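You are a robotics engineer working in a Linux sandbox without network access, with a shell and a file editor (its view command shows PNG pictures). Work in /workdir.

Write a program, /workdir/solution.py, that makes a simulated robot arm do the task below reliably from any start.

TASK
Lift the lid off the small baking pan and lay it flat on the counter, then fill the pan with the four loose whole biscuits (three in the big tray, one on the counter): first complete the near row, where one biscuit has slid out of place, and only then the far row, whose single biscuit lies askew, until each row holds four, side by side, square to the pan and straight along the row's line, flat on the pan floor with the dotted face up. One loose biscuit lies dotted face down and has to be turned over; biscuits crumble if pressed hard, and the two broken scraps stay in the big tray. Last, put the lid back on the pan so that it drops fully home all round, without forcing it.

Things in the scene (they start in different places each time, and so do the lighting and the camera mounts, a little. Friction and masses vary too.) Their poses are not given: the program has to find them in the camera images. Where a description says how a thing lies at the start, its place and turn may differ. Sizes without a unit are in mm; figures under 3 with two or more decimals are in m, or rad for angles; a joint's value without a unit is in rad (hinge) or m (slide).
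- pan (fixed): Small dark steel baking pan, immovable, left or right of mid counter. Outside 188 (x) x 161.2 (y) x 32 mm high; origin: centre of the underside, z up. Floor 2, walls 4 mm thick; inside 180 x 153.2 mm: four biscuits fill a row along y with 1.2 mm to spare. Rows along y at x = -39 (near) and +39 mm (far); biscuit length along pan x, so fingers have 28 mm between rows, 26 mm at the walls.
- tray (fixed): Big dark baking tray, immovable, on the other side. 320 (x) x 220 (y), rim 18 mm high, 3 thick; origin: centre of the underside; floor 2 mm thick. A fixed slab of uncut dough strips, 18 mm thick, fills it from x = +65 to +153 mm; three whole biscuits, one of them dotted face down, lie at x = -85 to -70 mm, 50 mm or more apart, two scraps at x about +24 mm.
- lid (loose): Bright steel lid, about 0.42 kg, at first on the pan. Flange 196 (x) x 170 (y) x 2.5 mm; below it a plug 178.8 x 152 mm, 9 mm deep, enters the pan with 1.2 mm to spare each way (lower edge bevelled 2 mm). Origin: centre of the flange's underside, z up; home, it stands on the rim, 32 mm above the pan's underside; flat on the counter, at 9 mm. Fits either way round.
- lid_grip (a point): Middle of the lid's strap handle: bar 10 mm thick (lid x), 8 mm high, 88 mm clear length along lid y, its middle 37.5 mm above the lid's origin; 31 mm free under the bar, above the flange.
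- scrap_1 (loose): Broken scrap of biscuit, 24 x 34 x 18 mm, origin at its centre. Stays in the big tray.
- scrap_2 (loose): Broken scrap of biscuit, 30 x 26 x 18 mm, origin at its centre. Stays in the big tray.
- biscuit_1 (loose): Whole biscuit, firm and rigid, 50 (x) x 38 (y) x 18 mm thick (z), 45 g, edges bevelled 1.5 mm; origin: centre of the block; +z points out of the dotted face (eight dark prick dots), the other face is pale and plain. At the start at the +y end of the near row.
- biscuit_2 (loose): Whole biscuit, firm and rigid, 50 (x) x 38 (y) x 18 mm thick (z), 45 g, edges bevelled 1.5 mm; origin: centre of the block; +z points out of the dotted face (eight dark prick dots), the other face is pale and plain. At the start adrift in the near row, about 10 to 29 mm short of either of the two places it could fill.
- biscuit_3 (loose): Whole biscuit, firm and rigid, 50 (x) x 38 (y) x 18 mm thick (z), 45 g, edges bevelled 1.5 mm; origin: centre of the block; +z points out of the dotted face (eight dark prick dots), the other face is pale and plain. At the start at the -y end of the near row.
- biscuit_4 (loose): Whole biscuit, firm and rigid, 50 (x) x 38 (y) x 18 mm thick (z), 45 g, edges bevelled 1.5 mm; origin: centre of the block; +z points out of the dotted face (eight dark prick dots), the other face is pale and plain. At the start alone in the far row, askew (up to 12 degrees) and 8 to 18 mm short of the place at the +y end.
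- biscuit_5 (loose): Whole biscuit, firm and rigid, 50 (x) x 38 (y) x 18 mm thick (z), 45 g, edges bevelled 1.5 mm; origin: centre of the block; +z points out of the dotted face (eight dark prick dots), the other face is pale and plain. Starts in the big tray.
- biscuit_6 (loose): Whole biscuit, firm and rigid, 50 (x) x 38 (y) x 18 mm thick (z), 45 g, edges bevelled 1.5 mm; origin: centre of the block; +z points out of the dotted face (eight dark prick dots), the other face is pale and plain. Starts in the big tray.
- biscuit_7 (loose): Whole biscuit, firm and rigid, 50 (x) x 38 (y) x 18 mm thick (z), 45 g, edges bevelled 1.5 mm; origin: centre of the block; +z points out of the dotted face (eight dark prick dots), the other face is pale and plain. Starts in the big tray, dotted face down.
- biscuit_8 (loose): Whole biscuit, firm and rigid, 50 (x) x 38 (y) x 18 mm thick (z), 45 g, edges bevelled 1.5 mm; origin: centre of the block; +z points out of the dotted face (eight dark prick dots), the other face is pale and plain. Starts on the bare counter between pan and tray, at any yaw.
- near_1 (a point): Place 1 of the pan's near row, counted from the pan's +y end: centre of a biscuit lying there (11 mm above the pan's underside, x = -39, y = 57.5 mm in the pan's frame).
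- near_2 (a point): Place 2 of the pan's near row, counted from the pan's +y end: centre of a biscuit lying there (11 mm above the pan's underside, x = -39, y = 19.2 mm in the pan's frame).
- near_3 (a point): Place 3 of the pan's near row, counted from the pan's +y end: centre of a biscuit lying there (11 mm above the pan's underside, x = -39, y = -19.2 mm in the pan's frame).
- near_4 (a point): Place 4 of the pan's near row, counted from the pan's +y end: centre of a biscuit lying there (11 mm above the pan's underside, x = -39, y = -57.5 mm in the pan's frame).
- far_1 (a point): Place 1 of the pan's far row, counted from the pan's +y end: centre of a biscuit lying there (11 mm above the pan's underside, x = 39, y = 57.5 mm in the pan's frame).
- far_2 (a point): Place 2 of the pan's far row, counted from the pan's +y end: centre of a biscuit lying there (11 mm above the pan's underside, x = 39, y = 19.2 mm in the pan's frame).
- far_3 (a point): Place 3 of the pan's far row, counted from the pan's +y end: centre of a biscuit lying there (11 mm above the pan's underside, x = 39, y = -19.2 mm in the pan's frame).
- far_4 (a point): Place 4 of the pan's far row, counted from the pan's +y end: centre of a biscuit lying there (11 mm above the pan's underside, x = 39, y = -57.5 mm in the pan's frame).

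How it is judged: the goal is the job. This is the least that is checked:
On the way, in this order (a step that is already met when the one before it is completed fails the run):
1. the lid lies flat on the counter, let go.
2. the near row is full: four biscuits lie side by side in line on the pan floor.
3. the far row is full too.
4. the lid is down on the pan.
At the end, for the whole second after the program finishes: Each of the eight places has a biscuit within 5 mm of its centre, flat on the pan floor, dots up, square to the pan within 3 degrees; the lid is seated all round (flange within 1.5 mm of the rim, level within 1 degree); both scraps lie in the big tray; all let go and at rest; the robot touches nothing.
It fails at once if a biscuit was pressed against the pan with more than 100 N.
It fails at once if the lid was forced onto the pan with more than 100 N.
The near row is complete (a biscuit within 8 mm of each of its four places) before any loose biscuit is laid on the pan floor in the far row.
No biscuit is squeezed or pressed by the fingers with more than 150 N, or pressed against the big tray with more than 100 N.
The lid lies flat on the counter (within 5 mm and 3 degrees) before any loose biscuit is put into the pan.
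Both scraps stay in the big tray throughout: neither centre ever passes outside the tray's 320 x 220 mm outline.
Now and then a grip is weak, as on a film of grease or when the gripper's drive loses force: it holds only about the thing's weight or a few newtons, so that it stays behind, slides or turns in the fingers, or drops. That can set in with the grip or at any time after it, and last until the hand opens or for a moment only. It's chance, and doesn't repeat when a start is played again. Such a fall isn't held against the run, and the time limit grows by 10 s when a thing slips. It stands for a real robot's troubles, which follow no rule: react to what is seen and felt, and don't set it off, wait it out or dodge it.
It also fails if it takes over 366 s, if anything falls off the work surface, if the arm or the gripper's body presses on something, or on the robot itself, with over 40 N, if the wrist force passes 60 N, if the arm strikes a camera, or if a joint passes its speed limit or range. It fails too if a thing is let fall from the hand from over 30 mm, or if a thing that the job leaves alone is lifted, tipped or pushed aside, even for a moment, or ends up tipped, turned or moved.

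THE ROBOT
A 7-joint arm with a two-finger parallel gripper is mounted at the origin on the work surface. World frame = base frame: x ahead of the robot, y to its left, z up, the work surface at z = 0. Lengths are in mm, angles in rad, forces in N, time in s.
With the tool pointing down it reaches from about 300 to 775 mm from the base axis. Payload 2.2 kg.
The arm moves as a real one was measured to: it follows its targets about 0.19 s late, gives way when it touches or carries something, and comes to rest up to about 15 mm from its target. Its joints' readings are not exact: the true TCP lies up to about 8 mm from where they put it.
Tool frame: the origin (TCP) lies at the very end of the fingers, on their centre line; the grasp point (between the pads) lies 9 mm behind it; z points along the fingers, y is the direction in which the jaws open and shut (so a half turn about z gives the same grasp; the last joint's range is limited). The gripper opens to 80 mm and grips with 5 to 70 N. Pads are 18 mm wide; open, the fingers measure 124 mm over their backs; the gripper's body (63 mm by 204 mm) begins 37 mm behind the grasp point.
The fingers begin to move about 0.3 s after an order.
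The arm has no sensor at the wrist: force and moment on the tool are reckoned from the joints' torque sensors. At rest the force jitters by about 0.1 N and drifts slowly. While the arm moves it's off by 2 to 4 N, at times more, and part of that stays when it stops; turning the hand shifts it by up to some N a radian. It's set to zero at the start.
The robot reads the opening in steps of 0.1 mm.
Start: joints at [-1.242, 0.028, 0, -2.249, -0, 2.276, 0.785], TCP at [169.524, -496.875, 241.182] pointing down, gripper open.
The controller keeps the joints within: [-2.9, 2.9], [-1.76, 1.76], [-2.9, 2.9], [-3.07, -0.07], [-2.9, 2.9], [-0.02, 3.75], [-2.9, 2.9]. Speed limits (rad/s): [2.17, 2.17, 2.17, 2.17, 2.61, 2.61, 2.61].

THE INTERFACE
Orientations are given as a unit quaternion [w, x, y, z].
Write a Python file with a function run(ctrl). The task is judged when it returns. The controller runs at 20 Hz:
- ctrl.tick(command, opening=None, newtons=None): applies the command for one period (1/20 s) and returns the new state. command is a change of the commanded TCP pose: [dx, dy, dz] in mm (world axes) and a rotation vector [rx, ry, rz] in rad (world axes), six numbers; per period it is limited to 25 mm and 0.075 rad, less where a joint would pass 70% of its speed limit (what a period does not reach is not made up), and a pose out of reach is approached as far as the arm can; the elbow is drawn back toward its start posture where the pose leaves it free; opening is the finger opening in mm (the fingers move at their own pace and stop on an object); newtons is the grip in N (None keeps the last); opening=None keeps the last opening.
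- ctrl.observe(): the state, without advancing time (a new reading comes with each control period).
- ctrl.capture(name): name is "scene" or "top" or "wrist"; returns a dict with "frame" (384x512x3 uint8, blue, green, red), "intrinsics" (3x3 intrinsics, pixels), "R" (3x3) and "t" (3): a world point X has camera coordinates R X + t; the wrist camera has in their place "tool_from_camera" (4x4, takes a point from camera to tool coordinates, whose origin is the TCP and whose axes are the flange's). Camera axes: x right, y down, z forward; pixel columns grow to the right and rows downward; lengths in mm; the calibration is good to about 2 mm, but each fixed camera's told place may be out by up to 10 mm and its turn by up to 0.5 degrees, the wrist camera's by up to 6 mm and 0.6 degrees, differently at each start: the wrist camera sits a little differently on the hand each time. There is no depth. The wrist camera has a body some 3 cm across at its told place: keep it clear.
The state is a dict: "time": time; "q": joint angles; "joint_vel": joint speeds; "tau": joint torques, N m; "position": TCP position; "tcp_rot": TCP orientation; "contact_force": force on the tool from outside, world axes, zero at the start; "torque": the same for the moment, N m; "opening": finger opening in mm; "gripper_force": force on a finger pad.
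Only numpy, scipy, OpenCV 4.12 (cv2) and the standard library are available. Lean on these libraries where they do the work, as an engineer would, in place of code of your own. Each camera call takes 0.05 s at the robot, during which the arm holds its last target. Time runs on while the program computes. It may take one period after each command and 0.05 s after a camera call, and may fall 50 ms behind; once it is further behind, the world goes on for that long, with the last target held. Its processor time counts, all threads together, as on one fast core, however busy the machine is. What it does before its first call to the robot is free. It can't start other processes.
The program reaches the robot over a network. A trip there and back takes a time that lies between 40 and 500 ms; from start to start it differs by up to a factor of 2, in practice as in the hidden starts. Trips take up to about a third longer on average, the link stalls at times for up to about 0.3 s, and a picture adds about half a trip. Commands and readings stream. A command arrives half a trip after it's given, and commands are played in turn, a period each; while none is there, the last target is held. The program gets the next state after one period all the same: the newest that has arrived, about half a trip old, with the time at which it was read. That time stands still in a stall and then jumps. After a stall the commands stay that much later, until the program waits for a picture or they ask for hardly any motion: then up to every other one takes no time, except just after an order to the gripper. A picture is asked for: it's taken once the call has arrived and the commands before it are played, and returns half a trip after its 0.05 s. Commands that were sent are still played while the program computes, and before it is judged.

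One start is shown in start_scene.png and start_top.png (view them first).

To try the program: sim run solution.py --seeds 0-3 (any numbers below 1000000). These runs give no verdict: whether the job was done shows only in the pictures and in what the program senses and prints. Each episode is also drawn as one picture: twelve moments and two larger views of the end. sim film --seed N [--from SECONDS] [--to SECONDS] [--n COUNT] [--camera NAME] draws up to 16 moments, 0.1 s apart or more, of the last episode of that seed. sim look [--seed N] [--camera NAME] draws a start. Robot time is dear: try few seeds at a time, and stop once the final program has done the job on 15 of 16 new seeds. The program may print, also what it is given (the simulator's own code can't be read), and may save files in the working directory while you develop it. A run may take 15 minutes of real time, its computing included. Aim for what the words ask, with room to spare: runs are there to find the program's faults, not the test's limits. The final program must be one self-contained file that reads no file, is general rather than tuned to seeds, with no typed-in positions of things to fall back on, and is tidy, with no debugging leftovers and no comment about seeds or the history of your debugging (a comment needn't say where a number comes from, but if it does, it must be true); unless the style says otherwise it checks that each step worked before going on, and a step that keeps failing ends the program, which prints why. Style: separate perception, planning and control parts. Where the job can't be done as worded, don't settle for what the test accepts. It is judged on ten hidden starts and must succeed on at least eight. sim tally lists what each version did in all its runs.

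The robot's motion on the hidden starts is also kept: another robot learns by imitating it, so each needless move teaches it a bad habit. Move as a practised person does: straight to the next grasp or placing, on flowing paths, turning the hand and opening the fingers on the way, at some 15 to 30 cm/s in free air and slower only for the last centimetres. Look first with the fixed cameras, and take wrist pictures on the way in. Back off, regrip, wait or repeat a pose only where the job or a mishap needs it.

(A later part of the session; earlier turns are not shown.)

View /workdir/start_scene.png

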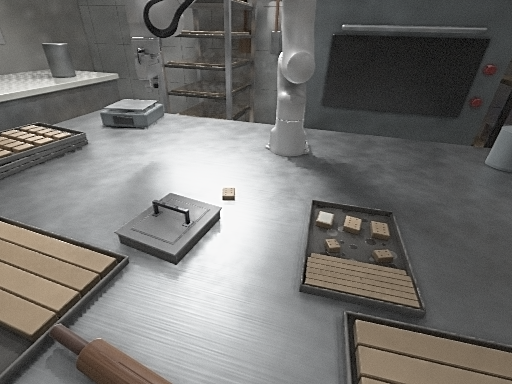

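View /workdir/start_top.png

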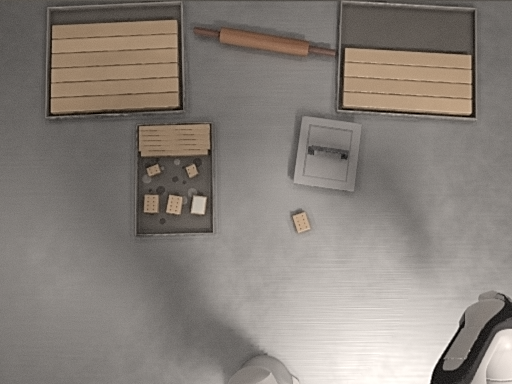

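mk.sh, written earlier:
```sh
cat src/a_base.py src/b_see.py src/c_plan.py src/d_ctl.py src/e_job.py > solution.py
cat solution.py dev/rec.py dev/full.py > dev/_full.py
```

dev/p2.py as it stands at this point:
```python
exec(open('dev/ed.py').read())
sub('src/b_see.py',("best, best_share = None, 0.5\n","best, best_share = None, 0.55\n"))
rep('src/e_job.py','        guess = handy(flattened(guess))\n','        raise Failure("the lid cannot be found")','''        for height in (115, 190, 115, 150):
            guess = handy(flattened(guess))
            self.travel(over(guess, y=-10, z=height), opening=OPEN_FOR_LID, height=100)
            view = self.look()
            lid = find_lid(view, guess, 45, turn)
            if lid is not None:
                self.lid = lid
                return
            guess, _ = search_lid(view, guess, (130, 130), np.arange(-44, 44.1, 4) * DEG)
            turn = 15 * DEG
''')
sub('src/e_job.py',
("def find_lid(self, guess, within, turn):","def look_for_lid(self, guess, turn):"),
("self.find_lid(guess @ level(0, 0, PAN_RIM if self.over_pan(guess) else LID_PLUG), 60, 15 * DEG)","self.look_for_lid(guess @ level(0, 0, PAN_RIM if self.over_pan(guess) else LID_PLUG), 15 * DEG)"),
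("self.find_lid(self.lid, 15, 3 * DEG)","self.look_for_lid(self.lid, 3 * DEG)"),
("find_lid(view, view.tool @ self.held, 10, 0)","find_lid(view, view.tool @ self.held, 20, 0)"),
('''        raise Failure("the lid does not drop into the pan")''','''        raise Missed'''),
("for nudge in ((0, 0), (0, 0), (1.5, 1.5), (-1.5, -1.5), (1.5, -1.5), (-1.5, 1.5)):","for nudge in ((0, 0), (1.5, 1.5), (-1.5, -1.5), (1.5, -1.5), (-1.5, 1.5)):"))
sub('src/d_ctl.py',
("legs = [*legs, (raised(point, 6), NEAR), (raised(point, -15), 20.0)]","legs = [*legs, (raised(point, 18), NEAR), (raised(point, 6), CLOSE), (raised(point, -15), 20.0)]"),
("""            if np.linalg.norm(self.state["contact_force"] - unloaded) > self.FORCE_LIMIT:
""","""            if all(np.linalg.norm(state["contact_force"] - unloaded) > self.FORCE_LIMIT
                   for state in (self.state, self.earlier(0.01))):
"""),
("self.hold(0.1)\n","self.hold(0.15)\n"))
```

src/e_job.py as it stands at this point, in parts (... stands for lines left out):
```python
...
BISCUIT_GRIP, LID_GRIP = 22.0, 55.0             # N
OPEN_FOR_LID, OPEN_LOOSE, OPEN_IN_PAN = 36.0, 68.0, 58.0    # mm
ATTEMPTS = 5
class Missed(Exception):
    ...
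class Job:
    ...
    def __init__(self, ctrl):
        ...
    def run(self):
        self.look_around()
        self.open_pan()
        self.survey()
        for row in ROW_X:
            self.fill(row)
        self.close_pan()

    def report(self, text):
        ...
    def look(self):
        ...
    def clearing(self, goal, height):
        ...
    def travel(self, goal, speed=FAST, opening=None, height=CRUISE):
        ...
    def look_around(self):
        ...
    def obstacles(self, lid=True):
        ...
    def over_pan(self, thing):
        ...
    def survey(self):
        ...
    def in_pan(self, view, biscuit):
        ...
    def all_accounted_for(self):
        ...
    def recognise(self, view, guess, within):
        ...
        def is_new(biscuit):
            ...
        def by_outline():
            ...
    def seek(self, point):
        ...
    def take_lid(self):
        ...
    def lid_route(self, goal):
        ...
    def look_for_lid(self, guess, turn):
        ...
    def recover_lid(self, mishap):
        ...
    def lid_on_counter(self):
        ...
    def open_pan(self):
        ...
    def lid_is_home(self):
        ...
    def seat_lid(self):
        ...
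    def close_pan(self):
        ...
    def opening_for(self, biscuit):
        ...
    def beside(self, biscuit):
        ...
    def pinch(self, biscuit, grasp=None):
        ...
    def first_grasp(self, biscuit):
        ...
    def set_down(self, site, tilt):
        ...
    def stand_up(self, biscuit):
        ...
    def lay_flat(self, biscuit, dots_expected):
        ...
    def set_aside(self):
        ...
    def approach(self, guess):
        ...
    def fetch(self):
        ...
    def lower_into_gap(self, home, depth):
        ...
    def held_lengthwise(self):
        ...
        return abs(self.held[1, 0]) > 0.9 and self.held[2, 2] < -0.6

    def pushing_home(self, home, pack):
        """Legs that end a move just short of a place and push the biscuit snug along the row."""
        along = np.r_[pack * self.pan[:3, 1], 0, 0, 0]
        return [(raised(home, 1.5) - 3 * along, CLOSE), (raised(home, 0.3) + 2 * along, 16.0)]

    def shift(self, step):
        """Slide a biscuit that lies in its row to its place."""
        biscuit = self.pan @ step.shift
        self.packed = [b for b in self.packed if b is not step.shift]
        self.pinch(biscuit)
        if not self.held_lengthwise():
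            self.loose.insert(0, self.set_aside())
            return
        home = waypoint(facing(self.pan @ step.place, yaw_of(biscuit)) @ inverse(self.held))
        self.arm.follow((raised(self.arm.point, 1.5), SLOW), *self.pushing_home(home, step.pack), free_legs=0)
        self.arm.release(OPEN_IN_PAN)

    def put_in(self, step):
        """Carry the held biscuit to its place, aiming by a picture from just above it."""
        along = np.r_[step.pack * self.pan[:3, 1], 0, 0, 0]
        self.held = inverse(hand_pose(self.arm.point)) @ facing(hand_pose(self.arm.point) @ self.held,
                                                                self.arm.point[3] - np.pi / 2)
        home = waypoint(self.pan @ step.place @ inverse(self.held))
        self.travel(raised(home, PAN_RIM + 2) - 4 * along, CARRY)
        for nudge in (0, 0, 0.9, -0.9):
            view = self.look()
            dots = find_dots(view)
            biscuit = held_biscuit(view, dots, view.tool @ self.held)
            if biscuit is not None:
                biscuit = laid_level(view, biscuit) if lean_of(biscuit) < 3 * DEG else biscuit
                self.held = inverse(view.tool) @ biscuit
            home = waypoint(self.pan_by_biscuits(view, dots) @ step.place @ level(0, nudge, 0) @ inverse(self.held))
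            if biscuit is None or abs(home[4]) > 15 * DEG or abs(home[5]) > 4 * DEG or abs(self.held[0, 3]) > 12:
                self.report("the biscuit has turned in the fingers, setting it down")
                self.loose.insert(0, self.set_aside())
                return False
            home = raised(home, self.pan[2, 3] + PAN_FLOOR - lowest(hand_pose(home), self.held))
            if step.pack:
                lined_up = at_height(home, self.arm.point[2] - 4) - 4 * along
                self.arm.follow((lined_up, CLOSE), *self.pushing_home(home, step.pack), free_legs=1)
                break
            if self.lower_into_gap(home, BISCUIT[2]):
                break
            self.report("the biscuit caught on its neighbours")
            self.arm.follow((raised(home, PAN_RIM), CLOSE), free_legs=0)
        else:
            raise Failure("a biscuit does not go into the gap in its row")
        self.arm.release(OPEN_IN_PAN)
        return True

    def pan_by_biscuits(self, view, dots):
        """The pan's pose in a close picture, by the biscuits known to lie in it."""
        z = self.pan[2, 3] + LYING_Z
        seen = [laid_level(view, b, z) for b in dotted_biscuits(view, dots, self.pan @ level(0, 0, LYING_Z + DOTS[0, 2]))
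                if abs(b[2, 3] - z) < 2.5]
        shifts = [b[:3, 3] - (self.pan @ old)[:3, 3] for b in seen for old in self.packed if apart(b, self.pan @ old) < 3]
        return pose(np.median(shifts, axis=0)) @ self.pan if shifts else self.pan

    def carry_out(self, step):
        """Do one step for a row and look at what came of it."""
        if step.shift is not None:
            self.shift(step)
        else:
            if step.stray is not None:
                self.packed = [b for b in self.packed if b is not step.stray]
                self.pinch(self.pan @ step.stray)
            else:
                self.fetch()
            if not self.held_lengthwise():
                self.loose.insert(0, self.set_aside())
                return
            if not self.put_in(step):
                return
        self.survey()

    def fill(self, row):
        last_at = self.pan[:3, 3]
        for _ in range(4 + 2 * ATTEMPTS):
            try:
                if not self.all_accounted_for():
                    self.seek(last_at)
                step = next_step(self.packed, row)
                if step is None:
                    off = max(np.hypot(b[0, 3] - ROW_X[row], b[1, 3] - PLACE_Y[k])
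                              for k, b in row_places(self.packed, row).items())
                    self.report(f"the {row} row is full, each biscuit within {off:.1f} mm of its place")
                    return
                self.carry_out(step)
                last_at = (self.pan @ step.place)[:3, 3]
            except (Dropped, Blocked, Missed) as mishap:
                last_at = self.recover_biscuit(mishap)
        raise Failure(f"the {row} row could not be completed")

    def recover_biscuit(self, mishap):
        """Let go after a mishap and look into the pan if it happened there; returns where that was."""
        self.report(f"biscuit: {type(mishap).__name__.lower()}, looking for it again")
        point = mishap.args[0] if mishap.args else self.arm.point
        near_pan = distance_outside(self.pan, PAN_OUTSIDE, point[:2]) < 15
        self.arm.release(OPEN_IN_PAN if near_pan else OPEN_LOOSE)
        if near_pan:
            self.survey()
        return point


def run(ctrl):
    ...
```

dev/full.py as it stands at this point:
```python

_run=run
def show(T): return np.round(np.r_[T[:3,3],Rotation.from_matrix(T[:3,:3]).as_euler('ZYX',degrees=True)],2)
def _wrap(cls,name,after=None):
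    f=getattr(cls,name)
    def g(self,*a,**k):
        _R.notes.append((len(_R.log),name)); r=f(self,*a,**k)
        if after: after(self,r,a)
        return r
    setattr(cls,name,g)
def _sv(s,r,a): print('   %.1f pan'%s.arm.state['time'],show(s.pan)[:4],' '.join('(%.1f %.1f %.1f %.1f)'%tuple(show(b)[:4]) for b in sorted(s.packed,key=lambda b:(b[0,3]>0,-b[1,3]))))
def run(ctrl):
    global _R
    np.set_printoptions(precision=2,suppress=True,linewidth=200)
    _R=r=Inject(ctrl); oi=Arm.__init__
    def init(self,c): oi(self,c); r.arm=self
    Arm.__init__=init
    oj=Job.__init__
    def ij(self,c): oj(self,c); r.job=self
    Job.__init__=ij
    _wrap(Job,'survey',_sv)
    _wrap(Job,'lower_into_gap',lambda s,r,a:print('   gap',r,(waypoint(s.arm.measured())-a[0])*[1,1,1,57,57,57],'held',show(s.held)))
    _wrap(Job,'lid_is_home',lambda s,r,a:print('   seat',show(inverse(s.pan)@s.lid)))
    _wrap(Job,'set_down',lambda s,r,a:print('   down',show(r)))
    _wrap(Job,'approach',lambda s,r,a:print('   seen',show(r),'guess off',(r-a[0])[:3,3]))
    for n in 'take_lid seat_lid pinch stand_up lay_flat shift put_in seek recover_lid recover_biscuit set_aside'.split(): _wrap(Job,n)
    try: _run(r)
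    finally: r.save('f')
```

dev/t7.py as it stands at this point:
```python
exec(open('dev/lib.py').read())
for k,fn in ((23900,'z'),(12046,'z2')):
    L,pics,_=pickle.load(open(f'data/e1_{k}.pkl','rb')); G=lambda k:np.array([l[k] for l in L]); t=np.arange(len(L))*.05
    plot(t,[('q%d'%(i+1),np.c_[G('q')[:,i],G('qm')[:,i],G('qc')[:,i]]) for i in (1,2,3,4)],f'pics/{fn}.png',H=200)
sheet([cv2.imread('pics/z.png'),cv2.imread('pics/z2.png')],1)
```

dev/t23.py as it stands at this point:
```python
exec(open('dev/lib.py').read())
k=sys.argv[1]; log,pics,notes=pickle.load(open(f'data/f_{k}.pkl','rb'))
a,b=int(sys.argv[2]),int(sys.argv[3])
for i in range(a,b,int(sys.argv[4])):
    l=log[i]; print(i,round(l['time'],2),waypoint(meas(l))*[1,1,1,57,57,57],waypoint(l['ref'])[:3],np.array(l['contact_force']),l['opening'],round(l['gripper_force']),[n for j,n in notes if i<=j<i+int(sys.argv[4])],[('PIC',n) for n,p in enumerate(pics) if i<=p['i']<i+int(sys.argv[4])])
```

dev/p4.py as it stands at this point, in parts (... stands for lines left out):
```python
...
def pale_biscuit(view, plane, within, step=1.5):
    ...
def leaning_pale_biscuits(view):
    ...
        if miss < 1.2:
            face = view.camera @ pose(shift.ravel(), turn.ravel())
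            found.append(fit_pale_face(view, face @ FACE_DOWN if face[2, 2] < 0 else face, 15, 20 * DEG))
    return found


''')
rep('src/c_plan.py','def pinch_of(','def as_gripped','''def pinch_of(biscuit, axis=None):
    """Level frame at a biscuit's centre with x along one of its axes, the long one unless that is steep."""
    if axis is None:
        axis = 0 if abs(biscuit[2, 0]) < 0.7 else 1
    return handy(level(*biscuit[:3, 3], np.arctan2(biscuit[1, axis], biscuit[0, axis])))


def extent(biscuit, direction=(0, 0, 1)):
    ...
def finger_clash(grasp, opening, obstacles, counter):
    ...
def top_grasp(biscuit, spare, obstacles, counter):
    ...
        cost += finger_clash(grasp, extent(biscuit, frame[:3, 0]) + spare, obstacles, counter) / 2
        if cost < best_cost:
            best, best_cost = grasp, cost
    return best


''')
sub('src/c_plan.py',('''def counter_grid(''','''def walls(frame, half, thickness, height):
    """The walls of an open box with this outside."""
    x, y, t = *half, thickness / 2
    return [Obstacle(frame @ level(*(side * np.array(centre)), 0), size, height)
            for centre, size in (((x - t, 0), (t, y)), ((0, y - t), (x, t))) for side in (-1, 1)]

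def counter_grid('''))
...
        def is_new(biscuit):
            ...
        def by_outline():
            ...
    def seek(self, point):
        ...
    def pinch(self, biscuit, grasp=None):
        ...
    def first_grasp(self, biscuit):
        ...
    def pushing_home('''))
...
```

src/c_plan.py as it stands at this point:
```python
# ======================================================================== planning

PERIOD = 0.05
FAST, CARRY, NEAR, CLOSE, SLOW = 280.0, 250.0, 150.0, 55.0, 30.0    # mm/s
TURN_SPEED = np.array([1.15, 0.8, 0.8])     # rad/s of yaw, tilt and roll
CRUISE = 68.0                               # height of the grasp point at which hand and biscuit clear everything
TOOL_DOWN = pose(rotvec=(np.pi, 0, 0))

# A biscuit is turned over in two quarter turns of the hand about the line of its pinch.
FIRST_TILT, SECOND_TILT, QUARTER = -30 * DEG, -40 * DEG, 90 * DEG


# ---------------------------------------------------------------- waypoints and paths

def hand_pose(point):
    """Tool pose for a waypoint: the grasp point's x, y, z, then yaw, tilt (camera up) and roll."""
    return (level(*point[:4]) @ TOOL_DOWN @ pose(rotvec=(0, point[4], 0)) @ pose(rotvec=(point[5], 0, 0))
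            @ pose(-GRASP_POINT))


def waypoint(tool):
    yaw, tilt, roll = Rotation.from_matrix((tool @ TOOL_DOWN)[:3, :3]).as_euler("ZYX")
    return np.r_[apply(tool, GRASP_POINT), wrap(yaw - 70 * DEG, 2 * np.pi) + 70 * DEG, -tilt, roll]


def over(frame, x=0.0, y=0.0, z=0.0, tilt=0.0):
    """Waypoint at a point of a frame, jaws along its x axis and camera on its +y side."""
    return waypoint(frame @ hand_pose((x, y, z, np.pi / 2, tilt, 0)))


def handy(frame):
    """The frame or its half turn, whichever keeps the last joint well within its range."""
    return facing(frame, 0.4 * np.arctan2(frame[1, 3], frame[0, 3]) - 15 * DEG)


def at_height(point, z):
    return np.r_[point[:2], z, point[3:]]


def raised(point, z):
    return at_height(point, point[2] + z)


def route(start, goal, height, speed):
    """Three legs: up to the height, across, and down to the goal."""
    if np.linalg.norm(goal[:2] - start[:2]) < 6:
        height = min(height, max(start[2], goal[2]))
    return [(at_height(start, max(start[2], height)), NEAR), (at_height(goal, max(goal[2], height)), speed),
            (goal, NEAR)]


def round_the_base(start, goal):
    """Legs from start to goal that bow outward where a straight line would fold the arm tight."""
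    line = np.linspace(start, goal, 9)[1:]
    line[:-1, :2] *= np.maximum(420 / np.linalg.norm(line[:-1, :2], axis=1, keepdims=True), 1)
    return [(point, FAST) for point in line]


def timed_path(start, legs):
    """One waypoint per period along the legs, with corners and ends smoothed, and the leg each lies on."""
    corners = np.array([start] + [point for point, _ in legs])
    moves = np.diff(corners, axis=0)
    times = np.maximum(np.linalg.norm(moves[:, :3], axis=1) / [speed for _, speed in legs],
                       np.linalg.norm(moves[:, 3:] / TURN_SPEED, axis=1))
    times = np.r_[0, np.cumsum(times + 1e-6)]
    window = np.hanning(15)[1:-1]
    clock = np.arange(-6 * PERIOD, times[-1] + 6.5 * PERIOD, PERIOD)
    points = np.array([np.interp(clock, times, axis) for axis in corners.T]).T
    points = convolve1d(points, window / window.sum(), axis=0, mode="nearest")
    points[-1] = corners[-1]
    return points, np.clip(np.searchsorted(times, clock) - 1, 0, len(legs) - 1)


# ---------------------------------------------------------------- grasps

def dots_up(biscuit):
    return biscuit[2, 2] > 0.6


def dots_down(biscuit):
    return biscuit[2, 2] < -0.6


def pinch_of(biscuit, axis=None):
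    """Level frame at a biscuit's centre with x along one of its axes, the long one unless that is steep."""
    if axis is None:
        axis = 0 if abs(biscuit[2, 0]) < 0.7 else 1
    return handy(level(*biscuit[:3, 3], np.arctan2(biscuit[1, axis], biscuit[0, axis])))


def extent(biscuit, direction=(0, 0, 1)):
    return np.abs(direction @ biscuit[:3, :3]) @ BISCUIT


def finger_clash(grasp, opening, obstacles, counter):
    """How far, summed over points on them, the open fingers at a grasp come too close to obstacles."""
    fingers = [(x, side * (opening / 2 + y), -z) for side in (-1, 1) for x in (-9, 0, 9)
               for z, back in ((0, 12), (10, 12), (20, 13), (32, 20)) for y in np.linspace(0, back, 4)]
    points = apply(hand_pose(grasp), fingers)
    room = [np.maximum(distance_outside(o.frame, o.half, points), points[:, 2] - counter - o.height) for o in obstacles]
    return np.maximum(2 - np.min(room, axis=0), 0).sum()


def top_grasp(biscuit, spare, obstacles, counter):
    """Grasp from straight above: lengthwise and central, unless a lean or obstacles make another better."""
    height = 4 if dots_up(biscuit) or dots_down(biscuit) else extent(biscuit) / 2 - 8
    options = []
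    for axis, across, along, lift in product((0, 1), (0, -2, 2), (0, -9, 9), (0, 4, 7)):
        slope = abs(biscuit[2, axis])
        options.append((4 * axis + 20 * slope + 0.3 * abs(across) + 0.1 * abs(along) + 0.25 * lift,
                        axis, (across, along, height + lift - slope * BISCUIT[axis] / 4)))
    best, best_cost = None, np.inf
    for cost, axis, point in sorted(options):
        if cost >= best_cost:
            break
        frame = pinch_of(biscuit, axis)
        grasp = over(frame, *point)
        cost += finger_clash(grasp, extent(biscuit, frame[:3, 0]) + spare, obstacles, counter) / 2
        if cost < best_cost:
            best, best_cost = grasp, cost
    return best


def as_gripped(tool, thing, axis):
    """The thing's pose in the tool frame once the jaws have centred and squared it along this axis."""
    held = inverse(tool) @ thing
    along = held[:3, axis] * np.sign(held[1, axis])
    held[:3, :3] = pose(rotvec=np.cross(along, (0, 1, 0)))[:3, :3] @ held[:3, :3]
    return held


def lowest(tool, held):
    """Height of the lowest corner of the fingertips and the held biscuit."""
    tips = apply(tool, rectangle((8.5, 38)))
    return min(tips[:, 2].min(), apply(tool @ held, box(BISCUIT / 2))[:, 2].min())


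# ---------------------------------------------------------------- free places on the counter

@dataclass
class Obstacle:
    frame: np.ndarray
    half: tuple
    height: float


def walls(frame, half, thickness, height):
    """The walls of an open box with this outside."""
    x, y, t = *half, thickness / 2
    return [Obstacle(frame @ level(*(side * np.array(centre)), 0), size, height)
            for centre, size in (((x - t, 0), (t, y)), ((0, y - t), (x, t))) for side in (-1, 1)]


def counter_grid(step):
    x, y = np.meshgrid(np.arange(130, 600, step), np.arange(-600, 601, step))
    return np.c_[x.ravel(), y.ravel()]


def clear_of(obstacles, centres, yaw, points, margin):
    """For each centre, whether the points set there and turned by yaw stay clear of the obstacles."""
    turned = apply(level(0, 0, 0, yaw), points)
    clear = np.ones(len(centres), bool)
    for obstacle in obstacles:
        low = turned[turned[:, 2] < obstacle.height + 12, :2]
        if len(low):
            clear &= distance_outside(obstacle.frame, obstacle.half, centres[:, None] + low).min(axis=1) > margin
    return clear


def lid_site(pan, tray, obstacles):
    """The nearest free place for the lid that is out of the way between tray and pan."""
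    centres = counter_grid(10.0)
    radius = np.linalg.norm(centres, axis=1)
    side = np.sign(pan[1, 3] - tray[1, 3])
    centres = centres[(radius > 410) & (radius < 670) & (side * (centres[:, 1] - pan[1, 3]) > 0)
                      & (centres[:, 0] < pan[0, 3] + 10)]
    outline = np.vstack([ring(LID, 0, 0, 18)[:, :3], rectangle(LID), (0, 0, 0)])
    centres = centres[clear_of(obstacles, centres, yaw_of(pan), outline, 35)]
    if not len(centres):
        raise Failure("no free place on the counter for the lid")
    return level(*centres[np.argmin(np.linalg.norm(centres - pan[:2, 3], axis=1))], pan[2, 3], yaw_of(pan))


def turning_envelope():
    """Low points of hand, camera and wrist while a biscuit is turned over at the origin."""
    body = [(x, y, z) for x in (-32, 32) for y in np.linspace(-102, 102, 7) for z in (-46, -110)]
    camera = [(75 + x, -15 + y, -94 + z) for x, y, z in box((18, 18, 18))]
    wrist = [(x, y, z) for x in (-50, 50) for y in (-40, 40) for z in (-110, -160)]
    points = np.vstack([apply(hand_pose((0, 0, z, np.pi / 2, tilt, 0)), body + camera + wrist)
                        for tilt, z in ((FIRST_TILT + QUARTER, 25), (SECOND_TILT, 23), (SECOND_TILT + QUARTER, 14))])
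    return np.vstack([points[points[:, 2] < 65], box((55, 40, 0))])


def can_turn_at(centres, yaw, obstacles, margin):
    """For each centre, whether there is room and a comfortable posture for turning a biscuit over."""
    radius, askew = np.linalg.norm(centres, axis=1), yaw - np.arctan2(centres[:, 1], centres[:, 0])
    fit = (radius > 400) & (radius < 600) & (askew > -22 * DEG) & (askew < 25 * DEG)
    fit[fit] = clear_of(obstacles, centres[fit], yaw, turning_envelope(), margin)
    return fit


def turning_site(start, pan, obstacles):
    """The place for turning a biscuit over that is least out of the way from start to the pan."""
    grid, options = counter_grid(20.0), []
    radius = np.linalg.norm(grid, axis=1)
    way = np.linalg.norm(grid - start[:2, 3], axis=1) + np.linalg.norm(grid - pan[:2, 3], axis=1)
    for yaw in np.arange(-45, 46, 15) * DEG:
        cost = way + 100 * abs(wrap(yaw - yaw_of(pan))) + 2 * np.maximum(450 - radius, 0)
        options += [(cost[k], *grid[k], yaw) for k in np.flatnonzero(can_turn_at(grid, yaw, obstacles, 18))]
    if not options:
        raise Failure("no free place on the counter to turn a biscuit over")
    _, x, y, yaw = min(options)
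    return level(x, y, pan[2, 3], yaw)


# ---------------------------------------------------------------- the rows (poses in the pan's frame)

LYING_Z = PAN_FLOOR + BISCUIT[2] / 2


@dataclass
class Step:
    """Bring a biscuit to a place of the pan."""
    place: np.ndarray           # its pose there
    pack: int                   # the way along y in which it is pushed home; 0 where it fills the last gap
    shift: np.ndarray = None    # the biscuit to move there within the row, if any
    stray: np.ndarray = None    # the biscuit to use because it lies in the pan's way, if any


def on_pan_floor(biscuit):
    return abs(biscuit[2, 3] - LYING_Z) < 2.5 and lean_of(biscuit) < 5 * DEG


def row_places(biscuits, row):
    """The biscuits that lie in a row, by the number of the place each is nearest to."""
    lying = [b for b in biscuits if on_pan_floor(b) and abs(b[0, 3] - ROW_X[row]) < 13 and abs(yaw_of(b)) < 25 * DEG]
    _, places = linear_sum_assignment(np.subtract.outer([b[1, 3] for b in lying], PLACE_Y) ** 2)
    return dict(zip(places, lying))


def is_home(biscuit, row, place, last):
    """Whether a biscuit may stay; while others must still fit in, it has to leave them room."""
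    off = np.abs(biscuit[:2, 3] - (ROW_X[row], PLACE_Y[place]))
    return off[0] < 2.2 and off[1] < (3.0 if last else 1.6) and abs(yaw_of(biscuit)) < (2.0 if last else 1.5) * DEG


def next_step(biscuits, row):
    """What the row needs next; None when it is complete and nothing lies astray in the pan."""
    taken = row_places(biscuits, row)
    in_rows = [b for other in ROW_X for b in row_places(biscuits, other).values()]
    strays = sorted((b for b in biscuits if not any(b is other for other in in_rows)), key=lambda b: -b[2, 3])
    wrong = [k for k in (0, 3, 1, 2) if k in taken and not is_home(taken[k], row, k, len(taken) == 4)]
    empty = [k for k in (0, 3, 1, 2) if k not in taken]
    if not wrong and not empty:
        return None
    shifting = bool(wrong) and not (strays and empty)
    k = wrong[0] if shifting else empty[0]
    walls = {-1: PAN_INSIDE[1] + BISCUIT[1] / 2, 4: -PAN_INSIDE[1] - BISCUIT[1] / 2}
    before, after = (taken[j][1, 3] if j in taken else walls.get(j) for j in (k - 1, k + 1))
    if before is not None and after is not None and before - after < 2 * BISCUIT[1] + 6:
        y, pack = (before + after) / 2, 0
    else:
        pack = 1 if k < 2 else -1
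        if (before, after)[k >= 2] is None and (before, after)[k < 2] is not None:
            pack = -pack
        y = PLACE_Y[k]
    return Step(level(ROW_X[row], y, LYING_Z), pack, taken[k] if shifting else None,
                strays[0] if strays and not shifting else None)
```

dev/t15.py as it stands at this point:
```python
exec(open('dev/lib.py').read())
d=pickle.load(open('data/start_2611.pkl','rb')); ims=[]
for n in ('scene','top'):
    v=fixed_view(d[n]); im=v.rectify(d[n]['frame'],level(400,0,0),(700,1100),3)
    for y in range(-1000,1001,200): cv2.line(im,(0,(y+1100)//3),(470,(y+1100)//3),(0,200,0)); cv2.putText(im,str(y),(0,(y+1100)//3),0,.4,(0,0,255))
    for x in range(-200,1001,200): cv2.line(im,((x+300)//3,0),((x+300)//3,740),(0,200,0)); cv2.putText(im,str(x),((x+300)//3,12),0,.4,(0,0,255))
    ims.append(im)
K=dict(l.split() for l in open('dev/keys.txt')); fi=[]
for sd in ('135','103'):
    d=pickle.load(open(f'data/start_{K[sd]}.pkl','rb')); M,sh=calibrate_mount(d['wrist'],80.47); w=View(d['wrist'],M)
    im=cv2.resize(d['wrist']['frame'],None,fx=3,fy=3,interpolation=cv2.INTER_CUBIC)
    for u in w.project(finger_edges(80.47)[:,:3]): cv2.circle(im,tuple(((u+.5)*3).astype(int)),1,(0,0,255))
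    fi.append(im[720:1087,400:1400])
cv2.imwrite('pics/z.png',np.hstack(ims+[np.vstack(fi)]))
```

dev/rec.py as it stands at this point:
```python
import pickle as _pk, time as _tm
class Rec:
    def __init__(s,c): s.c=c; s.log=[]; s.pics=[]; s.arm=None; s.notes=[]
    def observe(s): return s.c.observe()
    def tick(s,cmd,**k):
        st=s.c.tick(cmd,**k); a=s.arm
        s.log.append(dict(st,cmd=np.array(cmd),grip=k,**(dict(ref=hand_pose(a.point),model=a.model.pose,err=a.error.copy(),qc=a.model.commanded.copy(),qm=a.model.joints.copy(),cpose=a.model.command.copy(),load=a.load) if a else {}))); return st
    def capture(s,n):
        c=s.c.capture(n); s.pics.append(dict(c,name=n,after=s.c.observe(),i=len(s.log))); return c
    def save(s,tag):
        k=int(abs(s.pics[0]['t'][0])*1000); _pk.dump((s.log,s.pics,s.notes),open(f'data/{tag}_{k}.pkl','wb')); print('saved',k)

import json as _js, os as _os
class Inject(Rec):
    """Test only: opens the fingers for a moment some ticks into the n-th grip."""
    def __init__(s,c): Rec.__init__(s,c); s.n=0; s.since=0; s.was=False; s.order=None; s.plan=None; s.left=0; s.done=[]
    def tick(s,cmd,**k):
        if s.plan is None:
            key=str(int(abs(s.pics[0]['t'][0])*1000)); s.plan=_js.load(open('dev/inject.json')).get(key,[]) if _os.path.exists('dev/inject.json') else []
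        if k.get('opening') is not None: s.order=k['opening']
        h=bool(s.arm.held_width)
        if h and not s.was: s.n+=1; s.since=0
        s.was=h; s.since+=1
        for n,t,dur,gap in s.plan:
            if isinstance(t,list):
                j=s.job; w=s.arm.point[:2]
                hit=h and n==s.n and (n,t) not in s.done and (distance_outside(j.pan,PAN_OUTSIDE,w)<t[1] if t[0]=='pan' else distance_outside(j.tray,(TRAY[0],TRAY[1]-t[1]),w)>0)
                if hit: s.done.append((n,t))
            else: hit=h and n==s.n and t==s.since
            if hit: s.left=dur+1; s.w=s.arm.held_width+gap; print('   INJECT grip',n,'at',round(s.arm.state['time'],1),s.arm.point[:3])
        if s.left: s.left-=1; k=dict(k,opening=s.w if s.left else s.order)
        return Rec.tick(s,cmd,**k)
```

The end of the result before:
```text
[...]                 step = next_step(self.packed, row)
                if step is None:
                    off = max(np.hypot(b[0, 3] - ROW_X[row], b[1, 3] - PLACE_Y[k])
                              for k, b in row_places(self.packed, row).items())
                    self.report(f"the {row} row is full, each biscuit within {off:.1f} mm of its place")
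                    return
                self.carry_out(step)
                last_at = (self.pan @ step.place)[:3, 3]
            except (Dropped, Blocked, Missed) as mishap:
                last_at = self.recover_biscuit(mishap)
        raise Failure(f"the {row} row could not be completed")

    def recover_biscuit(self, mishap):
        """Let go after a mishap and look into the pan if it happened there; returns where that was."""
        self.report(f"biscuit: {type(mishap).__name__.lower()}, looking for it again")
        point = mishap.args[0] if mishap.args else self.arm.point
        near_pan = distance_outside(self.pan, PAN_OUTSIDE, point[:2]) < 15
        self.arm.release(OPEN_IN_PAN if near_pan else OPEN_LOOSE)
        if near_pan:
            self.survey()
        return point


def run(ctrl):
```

```bash
cd /workdir && python3 - <<'E'
exec(open('dev/ed.py').read())
f='src/e_job.py'
rep(f,'    def carry_out(','    def recover_biscuit','''    def carry_out(self, step):
        """Do one step for a row and look at what came of it."""
        in_pan = step.shift if step.shift is not None else step.stray
        if in_pan is None:
            self.fetch()
        else:
            self.packed = [b for b in self.packed if b is not in_pan]
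            self.pinch(self.pan @ in_pan)
        if not self.held_lengthwise():
            self.loose.insert(0, self.set_aside())
        elif step.shift is not None:
            self.shift(step)
            self.survey()
        elif self.put_in(step):
            self.survey()

    def fill(self, rows):
        """Complete the last of these rows, and keep the ones before it in order."""
        row, last_at = rows[-1], self.pan[:3, 3]
        for _ in range(4 + 3 * ATTEMPTS):
            try:
                if not self.all_accounted_for():
                    self.seek(last_at)
                step = next(filter(None, (next_step(self.packed, each) for each in rows)), None)
                if step is None:
                    off = max(np.hypot(b[0, 3] - ROW_X[row], b[1, 3] - PLACE_Y[k])
                              for k, b in row_places(self.packed, row).items())
                    self.report(f"the {row} row is full, each biscuit within {off:.1f} mm of its place")
                    return
                self.carry_out(step)
                last_at = (self.pan @ step.place)[:3, 3]
            except (Dropped, Blocked, Missed) as mishap:
                last_at = self.recover_biscuit(mishap)
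        raise Failure(f"the {row} row could not be completed")

''')
rep(f,'    def shift(','    def put_in','''    def shift(self, step):
        """Slide the held biscuit, which lies in its row, to its place."""
        home = waypoint(facing(self.pan @ step.place, yaw_of(self.pan @ step.shift)) @ inverse(self.held))
        self.arm.follow((raised(self.arm.point, 1.5), SLOW), *self.pushing_home(home, step.pack), free_legs=0)
        self.arm.release(OPEN_IN_PAN)

''')
sub(f,('''        for row in ROW_X:
            self.fill(row)
''','''        self.fill(["near"])
        self.fill(["near", "far"])
'''))
sub('dev/full.py',("    for n in 'take_lid","    og=globals()['top_grasp']\n    def tg(b,*a):\n        g=og(b,*a); d=(g-over(pinch_of(b),z=4))*[1,1,1,57,57,57]\n        if np.abs(d).max()>.5: print('   GRASP',d,show(b))\n        return g\n    globals()['top_grasp']=tg\n    _wrap(Job,'recognise',lambda s,r,a:a[2]>30 and print('   sought',r is not None and show(r)))\n    for n in 'take_lid"))
E
cat > dev/t31.py <<'E'
exec(open('dev/lib.py').read())
for k,n in ((18160,7),(5121,5)):
    log,pics,notes=pickle.load(open(f'data/f_{k}.pkl','rb'))
    mount,_=calibrate_mount(pics[1],80.0)
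    sp=lambda p:np.linalg.norm(kinematics(p['after']['q'])[1][:3]@p['after']['joint_vel'])*1e3
    pics=pics[:2]+[p for p in pics[2:] if sp(p)<6]
    def V(p,m): return wrist_view(p,meas(p['after']),m,p['after']['opening'])
    top=fixed_view(pics[0]); rough,_=search_lid(top, level(530,0,PAN_RIM), (180, 440), np.arange(-30, 30.1, 4) * DEG)
    v=V(pics[2],mount); lid=find_lid(v,rough,40,6*DEG); m=levelled_mount(mount,v.tool,lid)
    j=Job.__new__(Job); j.pan=flattened(fit_lid(V(pics[2],m),flattened(lid))[0])@level(0,0,-32); j.tray=search_tray(top,level(530,0,0),(160,440)); j.loose=[]; j.lid=j.pan@level(0,-220,9)
    v=V(pics[-n-2],m); j.packed=[j.in_pan(v,b) for b in dotted_biscuits(v,find_dots(v),j.pan@level(0,0,20.2))]; print(len(j.packed))
    for p in pics[-n:]:
        v=V(p,m); t=time.process_time(); b=j.recognise(v,level(*v.tool[:2,3],j.pan[2,3],yaw_of(j.pan)),1.2*v.tool[2,3]+10)
        print(k,p['i'],b is not None and show(inverse(j.pan)@b),round(time.process_time()-t,2))
        if b is not None:
            t=time.process_time(); g=top_grasp(b,8,j.beside(b),j.pan[2,3]); print('    ',show(inverse(j.pan)@hand_pose(g)),finger_clash(g,extent(b,hand_pose(g)[:3,1])+8,j.beside(b),j.pan[2,3]),j.first_grasp(b),round(time.process_time()-t,2))
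E
OMP_NUM_THREADS=1 python3 dev/t31.py
```

```text
5
18160 861 False 0.11
18160 881 False 0.1
18160 955 False 0.11
18160 975 [  54.82  135.01    7.8   175.15    0.51 -179.53] 0.09
     [ 54.82 135.01   2.69  85.15   0.   180.  ] 0.0 None 0.0
18160 1049 False 0.11
18160 1068 False 0.11
18160 1090 False 0.11
4
5121 470 [  -8.42   44.36   26.    171.2   -27.29 -175.53] 0.09
     [ -8.65  42.38  24.34  -6.75   0.   180.  ] 6.914711637887813 None 0.02
5121 489 [  -7.81   44.13   26.19  170.95  -28.82 -176.28] 0.09
     [ -8.06  42.14  24.65  -7.25   0.   180.  ] 6.524047753235356 None 0.02
5121 561 [  -8.34   44.23   26.27  171.21  -27.25 -175.4 ] 0.09
     [ -8.57  42.24  24.59  -6.68   0.   180.  ] 6.810716068763831 None 0.02
5121 580 [  -8.74   44.22   26.98  170.57  -26.98 -175.4 ] 0.09
     [ -9.    42.23  25.3   -7.34   0.   180.  ] 6.856347414906777 None 0.02
5121 602 [ -10.09   43.56   27.54  170.45  -25.2  -173.72] 0.09
     [-10.09  43.56  24.22  80.45   0.   180.  ] 0.0 None 0.02
```

```bash
cd /workdir && python3 - <<'E'
exec(open('dev/ed.py').read())
sub('src/c_plan.py',("""        options.append((4 * axis + 20 * slope + 0.3 * abs(across) + 0.1 * abs(along) + 0.25 * lift,
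                        axis, (across, along, height + lift - slope * BISCUIT[axis] / 4)))
""","""        cost = 4 * axis + 25 * slope + 0.3 * abs(across) + 0.1 * abs(along) + (0.25 + 2 * slope) * lift
        options.append((cost, axis, (across, along, height + lift - slope * BISCUIT[axis] / 4)))
"""))
import json
K=dict(l.split() for l in open('dev/keys.txt'))
json.dump({K['107']:[[5,['pan',75],4,8],[9,['tray',45],4,8]],
 K['108']:[[3,['pan',58],4,8],[10,['pan',85],4,8]],
 K['110']:[[3,['pan',66],4,8],[7,['pan',40],4,8]]},open('dev/inject.json','w'))
E
sh dev/mk.sh; sim run dev/_full.py --seeds 107,108,110 2>&1| cut -c1-260
```

```text
seed 107: ran (142.97 s, 1.13 s of it while the program computed)
  peaks (forces smoothed over 0.04 s; joint_speed as a share of its limit): {'wrist_N': 10.01, 'joint_speed': 0.62}
  printed:
      10.1 s  the lid lies on the counter
       12.2 pan [ 477.02 -165.      3.82   16.46] (-38.6 57.3 11.0 -0.1) (-39.8 -7.6 11.0 2.1) (-39.2 -57.6 11.0 0.0) (39.8 42.5 11.0 0.6)
       17.4 pan [ 476.92 -164.98    3.81   16.48] (-38.6 57.2 11.0 -0.1) (-38.5 -19.7 11.0 -0.0) (-39.2 -57.7 11.0 -0.1) (39.8 42.5 11.0 0.5)
       seen [507.53 110.14  13.01 -32.92  -0.72   0.95] guess off [3.84 5.26 0.45]
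       gap True [ 0.21  0.09 -0.08 -0.03  0.02  0.02] held [  -0.5    -0.07   -4.76   90.28    0.07 -179.15]
       28.3 pan [ 476.98 -164.74    3.84   16.49] (-38.6 57.2 11.0 -0.1) (-38.4 18.4 11.0 -0.1) (-38.5 -19.7 11.0 -0.2) (-39.2 -57.7 11.0 -0.1) (39.9 42.5 11.0 0.5)
      28.3 s  the near row is full, each biscuit within 1.0 mm of its place
       34.0 pan [ 476.97 -165.02    3.85   16.48] (-38.6 57.2 11.0 0.0) (-38.4 18.4 11.0 -0.1) (-38.5 -19.7 11.0 -0.1) (-39.2 -57.7 11.0 -0.3) (38.5 57.5 11.0 -0.0)
       seen [415.08 272.24  14.87 -12.5   -1.05   1.19] guess off [2.51 7.95 0.31]
       INJECT grip 5 at 40.5 [481.83  -6.19  71.85]
      41.5 s  biscuit: dropped, looking for it again
       43.1 pan [ 476.97 -164.99    3.88   16.48] (-38.6 57.2 11.0 0.0) (-38.4 18.4 11.0 -0.2) (-38.5 -19.7 11.0 -0.2) (-39.2 -57.7 11.0 -0.1) (38.5 57.5 11.0 -0.1)
       sought [491.83 -32.36  22.88  13.82   0.   -90.  ]
       seen [ 491.43  -20.56   11.76   11.87   -0.   -180.  ] guess off [ -0.4   11.8  -11.12]
       down [ 470.83   60.11   11.57   14.94   -0.03 -179.98]
       seen [ 470.29   61.96   12.27   14.52   -0.   -179.99] guess off [-0.54  1.85  0.69]
       down [468.87  65.08  16.76  15.32  -0.06 -90.22]
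       down [ 470.43   77.25    8.92 -165.35    0.04   -0.54]
       seen [ 473.09   82.13   12.82 -166.55    0.45   -0.71] guess off [2.66 4.88 3.9 ]
       INJECT grip 9 at 70.6 [473.09  82.13  16.72]
      71.7 s  biscuit: dropped, looking for it again
       sought [ 474.56   81.96   12.8  -166.65    0.65    0.39]
       seen [474.1   82.48  12.33  13.58  -0.72   0.6 ] guess off [-0.46  0.51 -0.47]
       83.1 pan [ 476.99 -164.88    3.88   16.5 ] (-38.6 57.2 11.0 -0.0) (-38.4 18.4 11.0 -0.1) (-38.5 -19.7 11.0 -0.2) (-39.2 -57.7 11.0 -0.2) (38.5 57.5 11.0 -0.1) (39.6 -57.9 11.0 0.1)
       seen [405.76 411.31  15.35  17.65  -0.88   1.  ] guess off [2.98 9.78 0.79]
       95.5 pan [ 477.14 -164.22    3.83   16.55] (-38.6 57.2 11.0 0.0) (-38.4 18.4 11.0 -0.1) (-38.5 -19.7 11.0 -0.1) (-39.2 -57.7 11.0 -0.1) (38.5 57.5 11.0 -0.1) (40.4 19.3 11.0 -0.1) (39.6 -57.8 11.0 -0.1)
       seen [ 408.49  339.55   14.54   -4.85   -0.   -180.  ] guess off [ 5.76  8.07 -0.01]
       down [448.98  66.67  18.2   15.2   -0.26 -90.15]
       down [ 449.57   79.7     8.79 -165.78    0.04   -0.33]
       seen [451.71  87.2   12.7   13.79  -0.58   0.95] guess off [2.14 7.5  3.91]
     119.1 s  biscuit: dropped, looking for it again
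       sought [ 452.27   87.59   12.98 -166.4     0.25   -0.68]
       seen [452.18  87.83  12.8   13.75  -0.41   0.6 ] guess off [-0.09  0.24 -0.18]
       gap True [ 0.    0.02  0.27  0.02 -0.    0.02] held [   0.11   -0.05   -4.46   90.19    0.09 -179.45]
       131.2 pan [ 476.93 -165.06    3.86   16.47] (-38.6 57.2 11.0 -0.1) (-38.4 18.4 11.0 -0.1) (-38.5 -19.7 11.0 -0.1) (-39.1 -57.7 11.0 -0.1) (38.5 57.5 11.0 0.0) (40.4 19.3 11.0 0.1) (39.2 -19.7 11.0 -0.0) (39.6 -57.8 11.0 0.1)
     131.2 s  the far row is full, each biscuit within 1.4 mm of its place
       gap True [ 0.26  0.18  0.69  0.06  0.03 -0.02] held [ -0.86   0.12  28.02  90.06   0.06 179.86]
       seat [ 0.02 -0.18 31.85 -0.03 -0.16 -0.01]
     141.2 s  the lid is home
    saved 18160
seed 108: ran (195.03 s, 1.38 s of it while the program computed)
  peaks (forces smoothed over 0.04 s; joint_speed as a share of its limit): {'wrist_N': 16.72, 'joint_speed': 0.65}
  printed:
      10.1 s  the lid lies on the counter
       12.4 pan [ 444.62 -284.49    3.76   13.04] (-39.2 57.2 11.0 0.0) (-39.5 -7.4 11.0 -1.4) (-39.4 -57.7 11.0 -0.0) (39.2 40.4 11.0 -9.1)
       17.8 pan [ 444.54 -284.44    3.76   13.02] (-39.2 57.2 11.0 -0.1) (-38.9 -19.8 11.0 -0.0) (-39.4 -57.9 11.0 0.3) (39.2 40.5 11.0 -9.0)
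       seen [537.13  55.41  12.91 -57.45  -0.86   1.85] guess off [5.14 4.44 0.63]
       INJECT grip 3 at 23.9 [ 453.62 -148.95   71.76]
      25.1 s  biscuit: dropped, looking for it again
       26.9 pan [ 444.33 -284.32    3.34   13.01] (-38.0 56.7 15.2 1.5) (-38.9 -19.8 11.0 0.0) (-39.3 -57.7 11.0 0.3) (39.2 40.5 11.0 -9.1)
       sought [ 426.16 -245.5    29.4  -175.96  -27.91 -176.76]
       GRASP [  9.15  -1.12  -0.47 -88.03   0.     0.  ] [ 426.16 -245.5    29.4     4.04   27.91  176.76]
      32.9 s  biscuit: dropped, looking for it again
       36.0 pan [ 444.67 -284.48    3.75   13.  ] (-39.6 57.0 11.0 -0.9) (-39.0 -19.7 11.0 -0.0) (-39.3 -57.7 11.0 0.0) (40.8 40.1 11.0 -7.8)
       sought [ 428.16 -245.94   27.28 -174.73  -25.65 -179.09]
       GRASP [  9.15  -1.1   -0.14 -89.14   0.     0.  ] [ 428.16 -245.94   27.28    5.27   25.65  179.09]
       down [452.51 -67.18   9.16 105.11  -0.03 179.96]
       seen [ 455.37  -68.86   11.83  -75.99   -0.   -179.99] guess off [ 2.86 -1.67  2.68]
       down [449.2  -53.46  17.69  15.17  -0.1  -90.09]
       down [450.31 -41.4    8.17  14.07  -0.1    0.97]
       seen [453.58 -36.15  12.65  13.06  -0.49   0.66] guess off [3.27 5.24 4.47]
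       gap True [ 0.24  0.07  0.92 -0.05  0.01  0.  ] held [  -0.4    -0.11   -5.01   90.07    0.09 -179.48]
       76.2 pan [ 444.25 -284.07    3.11   13.07] (-39.5 56.9 11.0 -1.4) (-38.3 18.3 11.0 -0.3) (-38.9 -19.8 11.0 0.1) (-39.3 -57.7 11.0 0.0) (41.3 39.9 11.0 -7.1)
      76.2 s  the near row is full, each biscuit within 1.1 mm of its place
       82.4 pan [ 444.57 -284.52    3.87   13.03] (-39.6 56.9 11.0 -1.3) (-38.4 18.3 11.0 -0.3) (-38.9 -19.7 11.0 -0.1) (-39.3 -57.8 11.0 0.2) (38.2 57.4 11.0 -0.1)
       seen [499.57 175.12  14.41   3.47  -1.09   0.96] guess off [3.96 5.31 0.14]
       INJECT grip 10 at 89.2 [ 496.81 -110.38   71.87]
      90.4 s  biscuit: dropped, looking for it again
       92.2 pan [ 444.58 -284.56    3.94   13.02] (-39.6 56.9 11.0 -1.4) (-38.4 18.4 11.0 -0.3) (-38.9 -19.7 11.0 0.1) (-39.4 -57.7 11.0 0.0) (38.1 57.4 11.0 -0.2)
       sought [ 492.22 -146.99   13.83 -171.25   -0.9  -176.66]
       seen [ 492.69 -145.64   12.05    8.63   -0.   -180.  ] guess off [ 0.46  1.35 -1.78]
       down [ 450.87  -60.07   11.63   14.96   -0.02 -179.97]
       seen [445.63 -49.16  12.94 -89.21   0.     0.  ] guess off [-5.24 10.91  1.31]
     106.5 s  biscuit: missed, looking for it again
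       sought [ 455.3   -50.09   10.64    4.12   -0.   -180.  ]
       seen [454.65 -47.08  12.22   3.99  -0.   180.  ] guess off [-0.66  3.01  1.58]
       down [449.17 -54.02  17.6   15.01  -0.08 -90.05]
       down [ 451.12  -39.95    5.32 -166.42    0.21   -0.77]
       seen [454.47 -35.18  12.37  12.83  -0.35   0.19] guess off [3.35 4.77 7.06]
       138.9 pan [ 444.52 -284.59    3.85   13.04] (-39.6 56.9 11.0 -1.4) (-38.4 18.3 11.0 -0.2) (-38.9 -19.7 11.0 -0.1) (-39.4 -57.8 11.0 -0.1) (38.1 57.4 11.0 -0.2) (39.6 -57.6 11.0 -0.1)
       seen [512.2  308.13  15.08  10.38  -0.92   0.81] guess off [4.47 6.16 0.81]
       152.1 pan [ 444.84 -284.12    3.96   13.11] (-39.6 56.9 11.0 -1.3) (-38.4 18.4 11.0 -0.2) (-38.9 -19.7 11.0 -0.1) (-39.4 -57.6 11.0 -0.2) (38.1 57.4 11.0 -0.3) (40.2 19.1 11.0 -0.3) (39.6 -57.6 11.0 -0.1)
       seen [ 512.28  242.9    15.78  -14.01   -0.   -180.  ] guess off [6.73 3.39 1.51]
       down [469.03 -33.39  17.82  15.28  -0.16 -90.28]
       down [470.37 -20.44   8.22  13.49  -0.1    0.88]
       seen [473.59 -15.49  12.46  12.43  -0.62   0.54] guess off [3.22 4.95 4.24]
       gap True [ 0.07  0.22  1.14 -0.05  0.03  0.01] held [  -0.02   -0.13   -5.15   90.03    0.1  -179.57]
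       182.5 pan [ 444.51 -284.48    3.88   13.02] (-39.6 56.8 11.0 -1.3) (-38.4 18.3 11.0 -0.1) (-38.9 -19.8 11.0 0.0) (-39.4 -57.9 11.0 0.1) (38.1 57.3 11.0 -0.2) (40.3 19.1 11.0 -0.3) (39.5 -19.2 11.0 -0.2) (39.6 -57.7 11.0 -0.1)
     182.5 s  the far row is full, each biscuit within 1.3 mm of its place
       gap True [ 0.26 -0.08  1.16  0.01  0.06 -0.02] held [ -1.38   0.09  28.14  90.06   0.07 179.72]
       seat [-0.06 -0.11 31.78 -0.09 -0.13  0.11]
     193.1 s  the lid is home
    saved 5121
seed 110: ran (60.34 s, 0.96 s of it while the program computed)
  peaks (forces smoothed over 0.04 s; joint_speed as a share of its limit): {'wrist_N': 12.8, 'joint_speed': 0.51}
  printed:
      10.1 s  the lid lies on the counter
       12.5 pan [635.73 151.24   4.18   6.9 ] (-39.1 57.5 11.0 -0.0) (-39.9 2.7 11.0 0.5) (-39.2 -57.3 11.0 -0.2) (37.6 47.5 11.0 -0.7)
       18.0 pan [635.67 151.22   4.21   6.92] (-39.1 57.7 11.0 0.0) (-39.3 19.7 11.0 -0.1) (-39.2 -57.2 11.0 0.0) (37.6 47.5 11.0 -0.8)
       seen [ 515.41  -12.28   12.7  -161.98   -0.36    0.17] guess off [-0.39  0.04  0.38]
       INJECT grip 3 at 22.4 [524.2    2.34  66.38]
      23.6 s  biscuit: dropped, looking for it again
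       25.3 pan [635.66 151.22   4.23   6.88] (-39.1 57.6 11.0 0.1) (-39.3 19.6 11.0 0.0) (-39.2 -57.4 11.0 0.1) (37.6 47.5 11.0 -0.8)
       sought [570.1   31.75  23.23  25.93   0.   -90.  ]
       seen [570.01  36.79  23.23  21.75   0.   -90.  ] guess off [-0.1   5.04  0.  ]
       GRASP [0. 0. 7. 0. 0. 0.] [570.01  36.79  23.23  21.75   0.   -90.  ]
       down [510.75 -19.61  22.94   0.05  -0.02 -90.  ]
       seen [510.38 -16.23  23.23   1.13   0.   -90.  ] guess off [-0.37  3.38  0.29]
       down [510.82 -11.45   6.74   1.32  -0.05  -0.15]
       seen [ 514.65   -8.89   11.3     0.56   -0.   -180.  ] guess off [3.83 2.56 4.56]
       down [ 510.56  -19.91   11.18    0.     -0.04 -179.95]
       seen [ 510.7   -19.82   11.2     0.34   -0.   -180.  ] guess off [0.13 0.09 0.02]
       down [ 510.57  -20.03   11.14   -0.05   -0.04 -179.97]
       seen [ 510.71  -19.87   11.24    0.28    0.   -180.  ] guess off [0.14 0.16 0.1 ]
       down [510.56 -20.16  11.19  -0.01  -0.04 179.99]
      58.4 s  stopped: a biscuit could not be turned dots up
    saved 21576
seed 107 drawn, picture: /workdir/pics/film_79_107.png
seed 108 drawn, picture: /workdir/pics/film_79_108.png
seed 110 drawn, picture: /workdir/pics/film_79_110.png
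3 run
```

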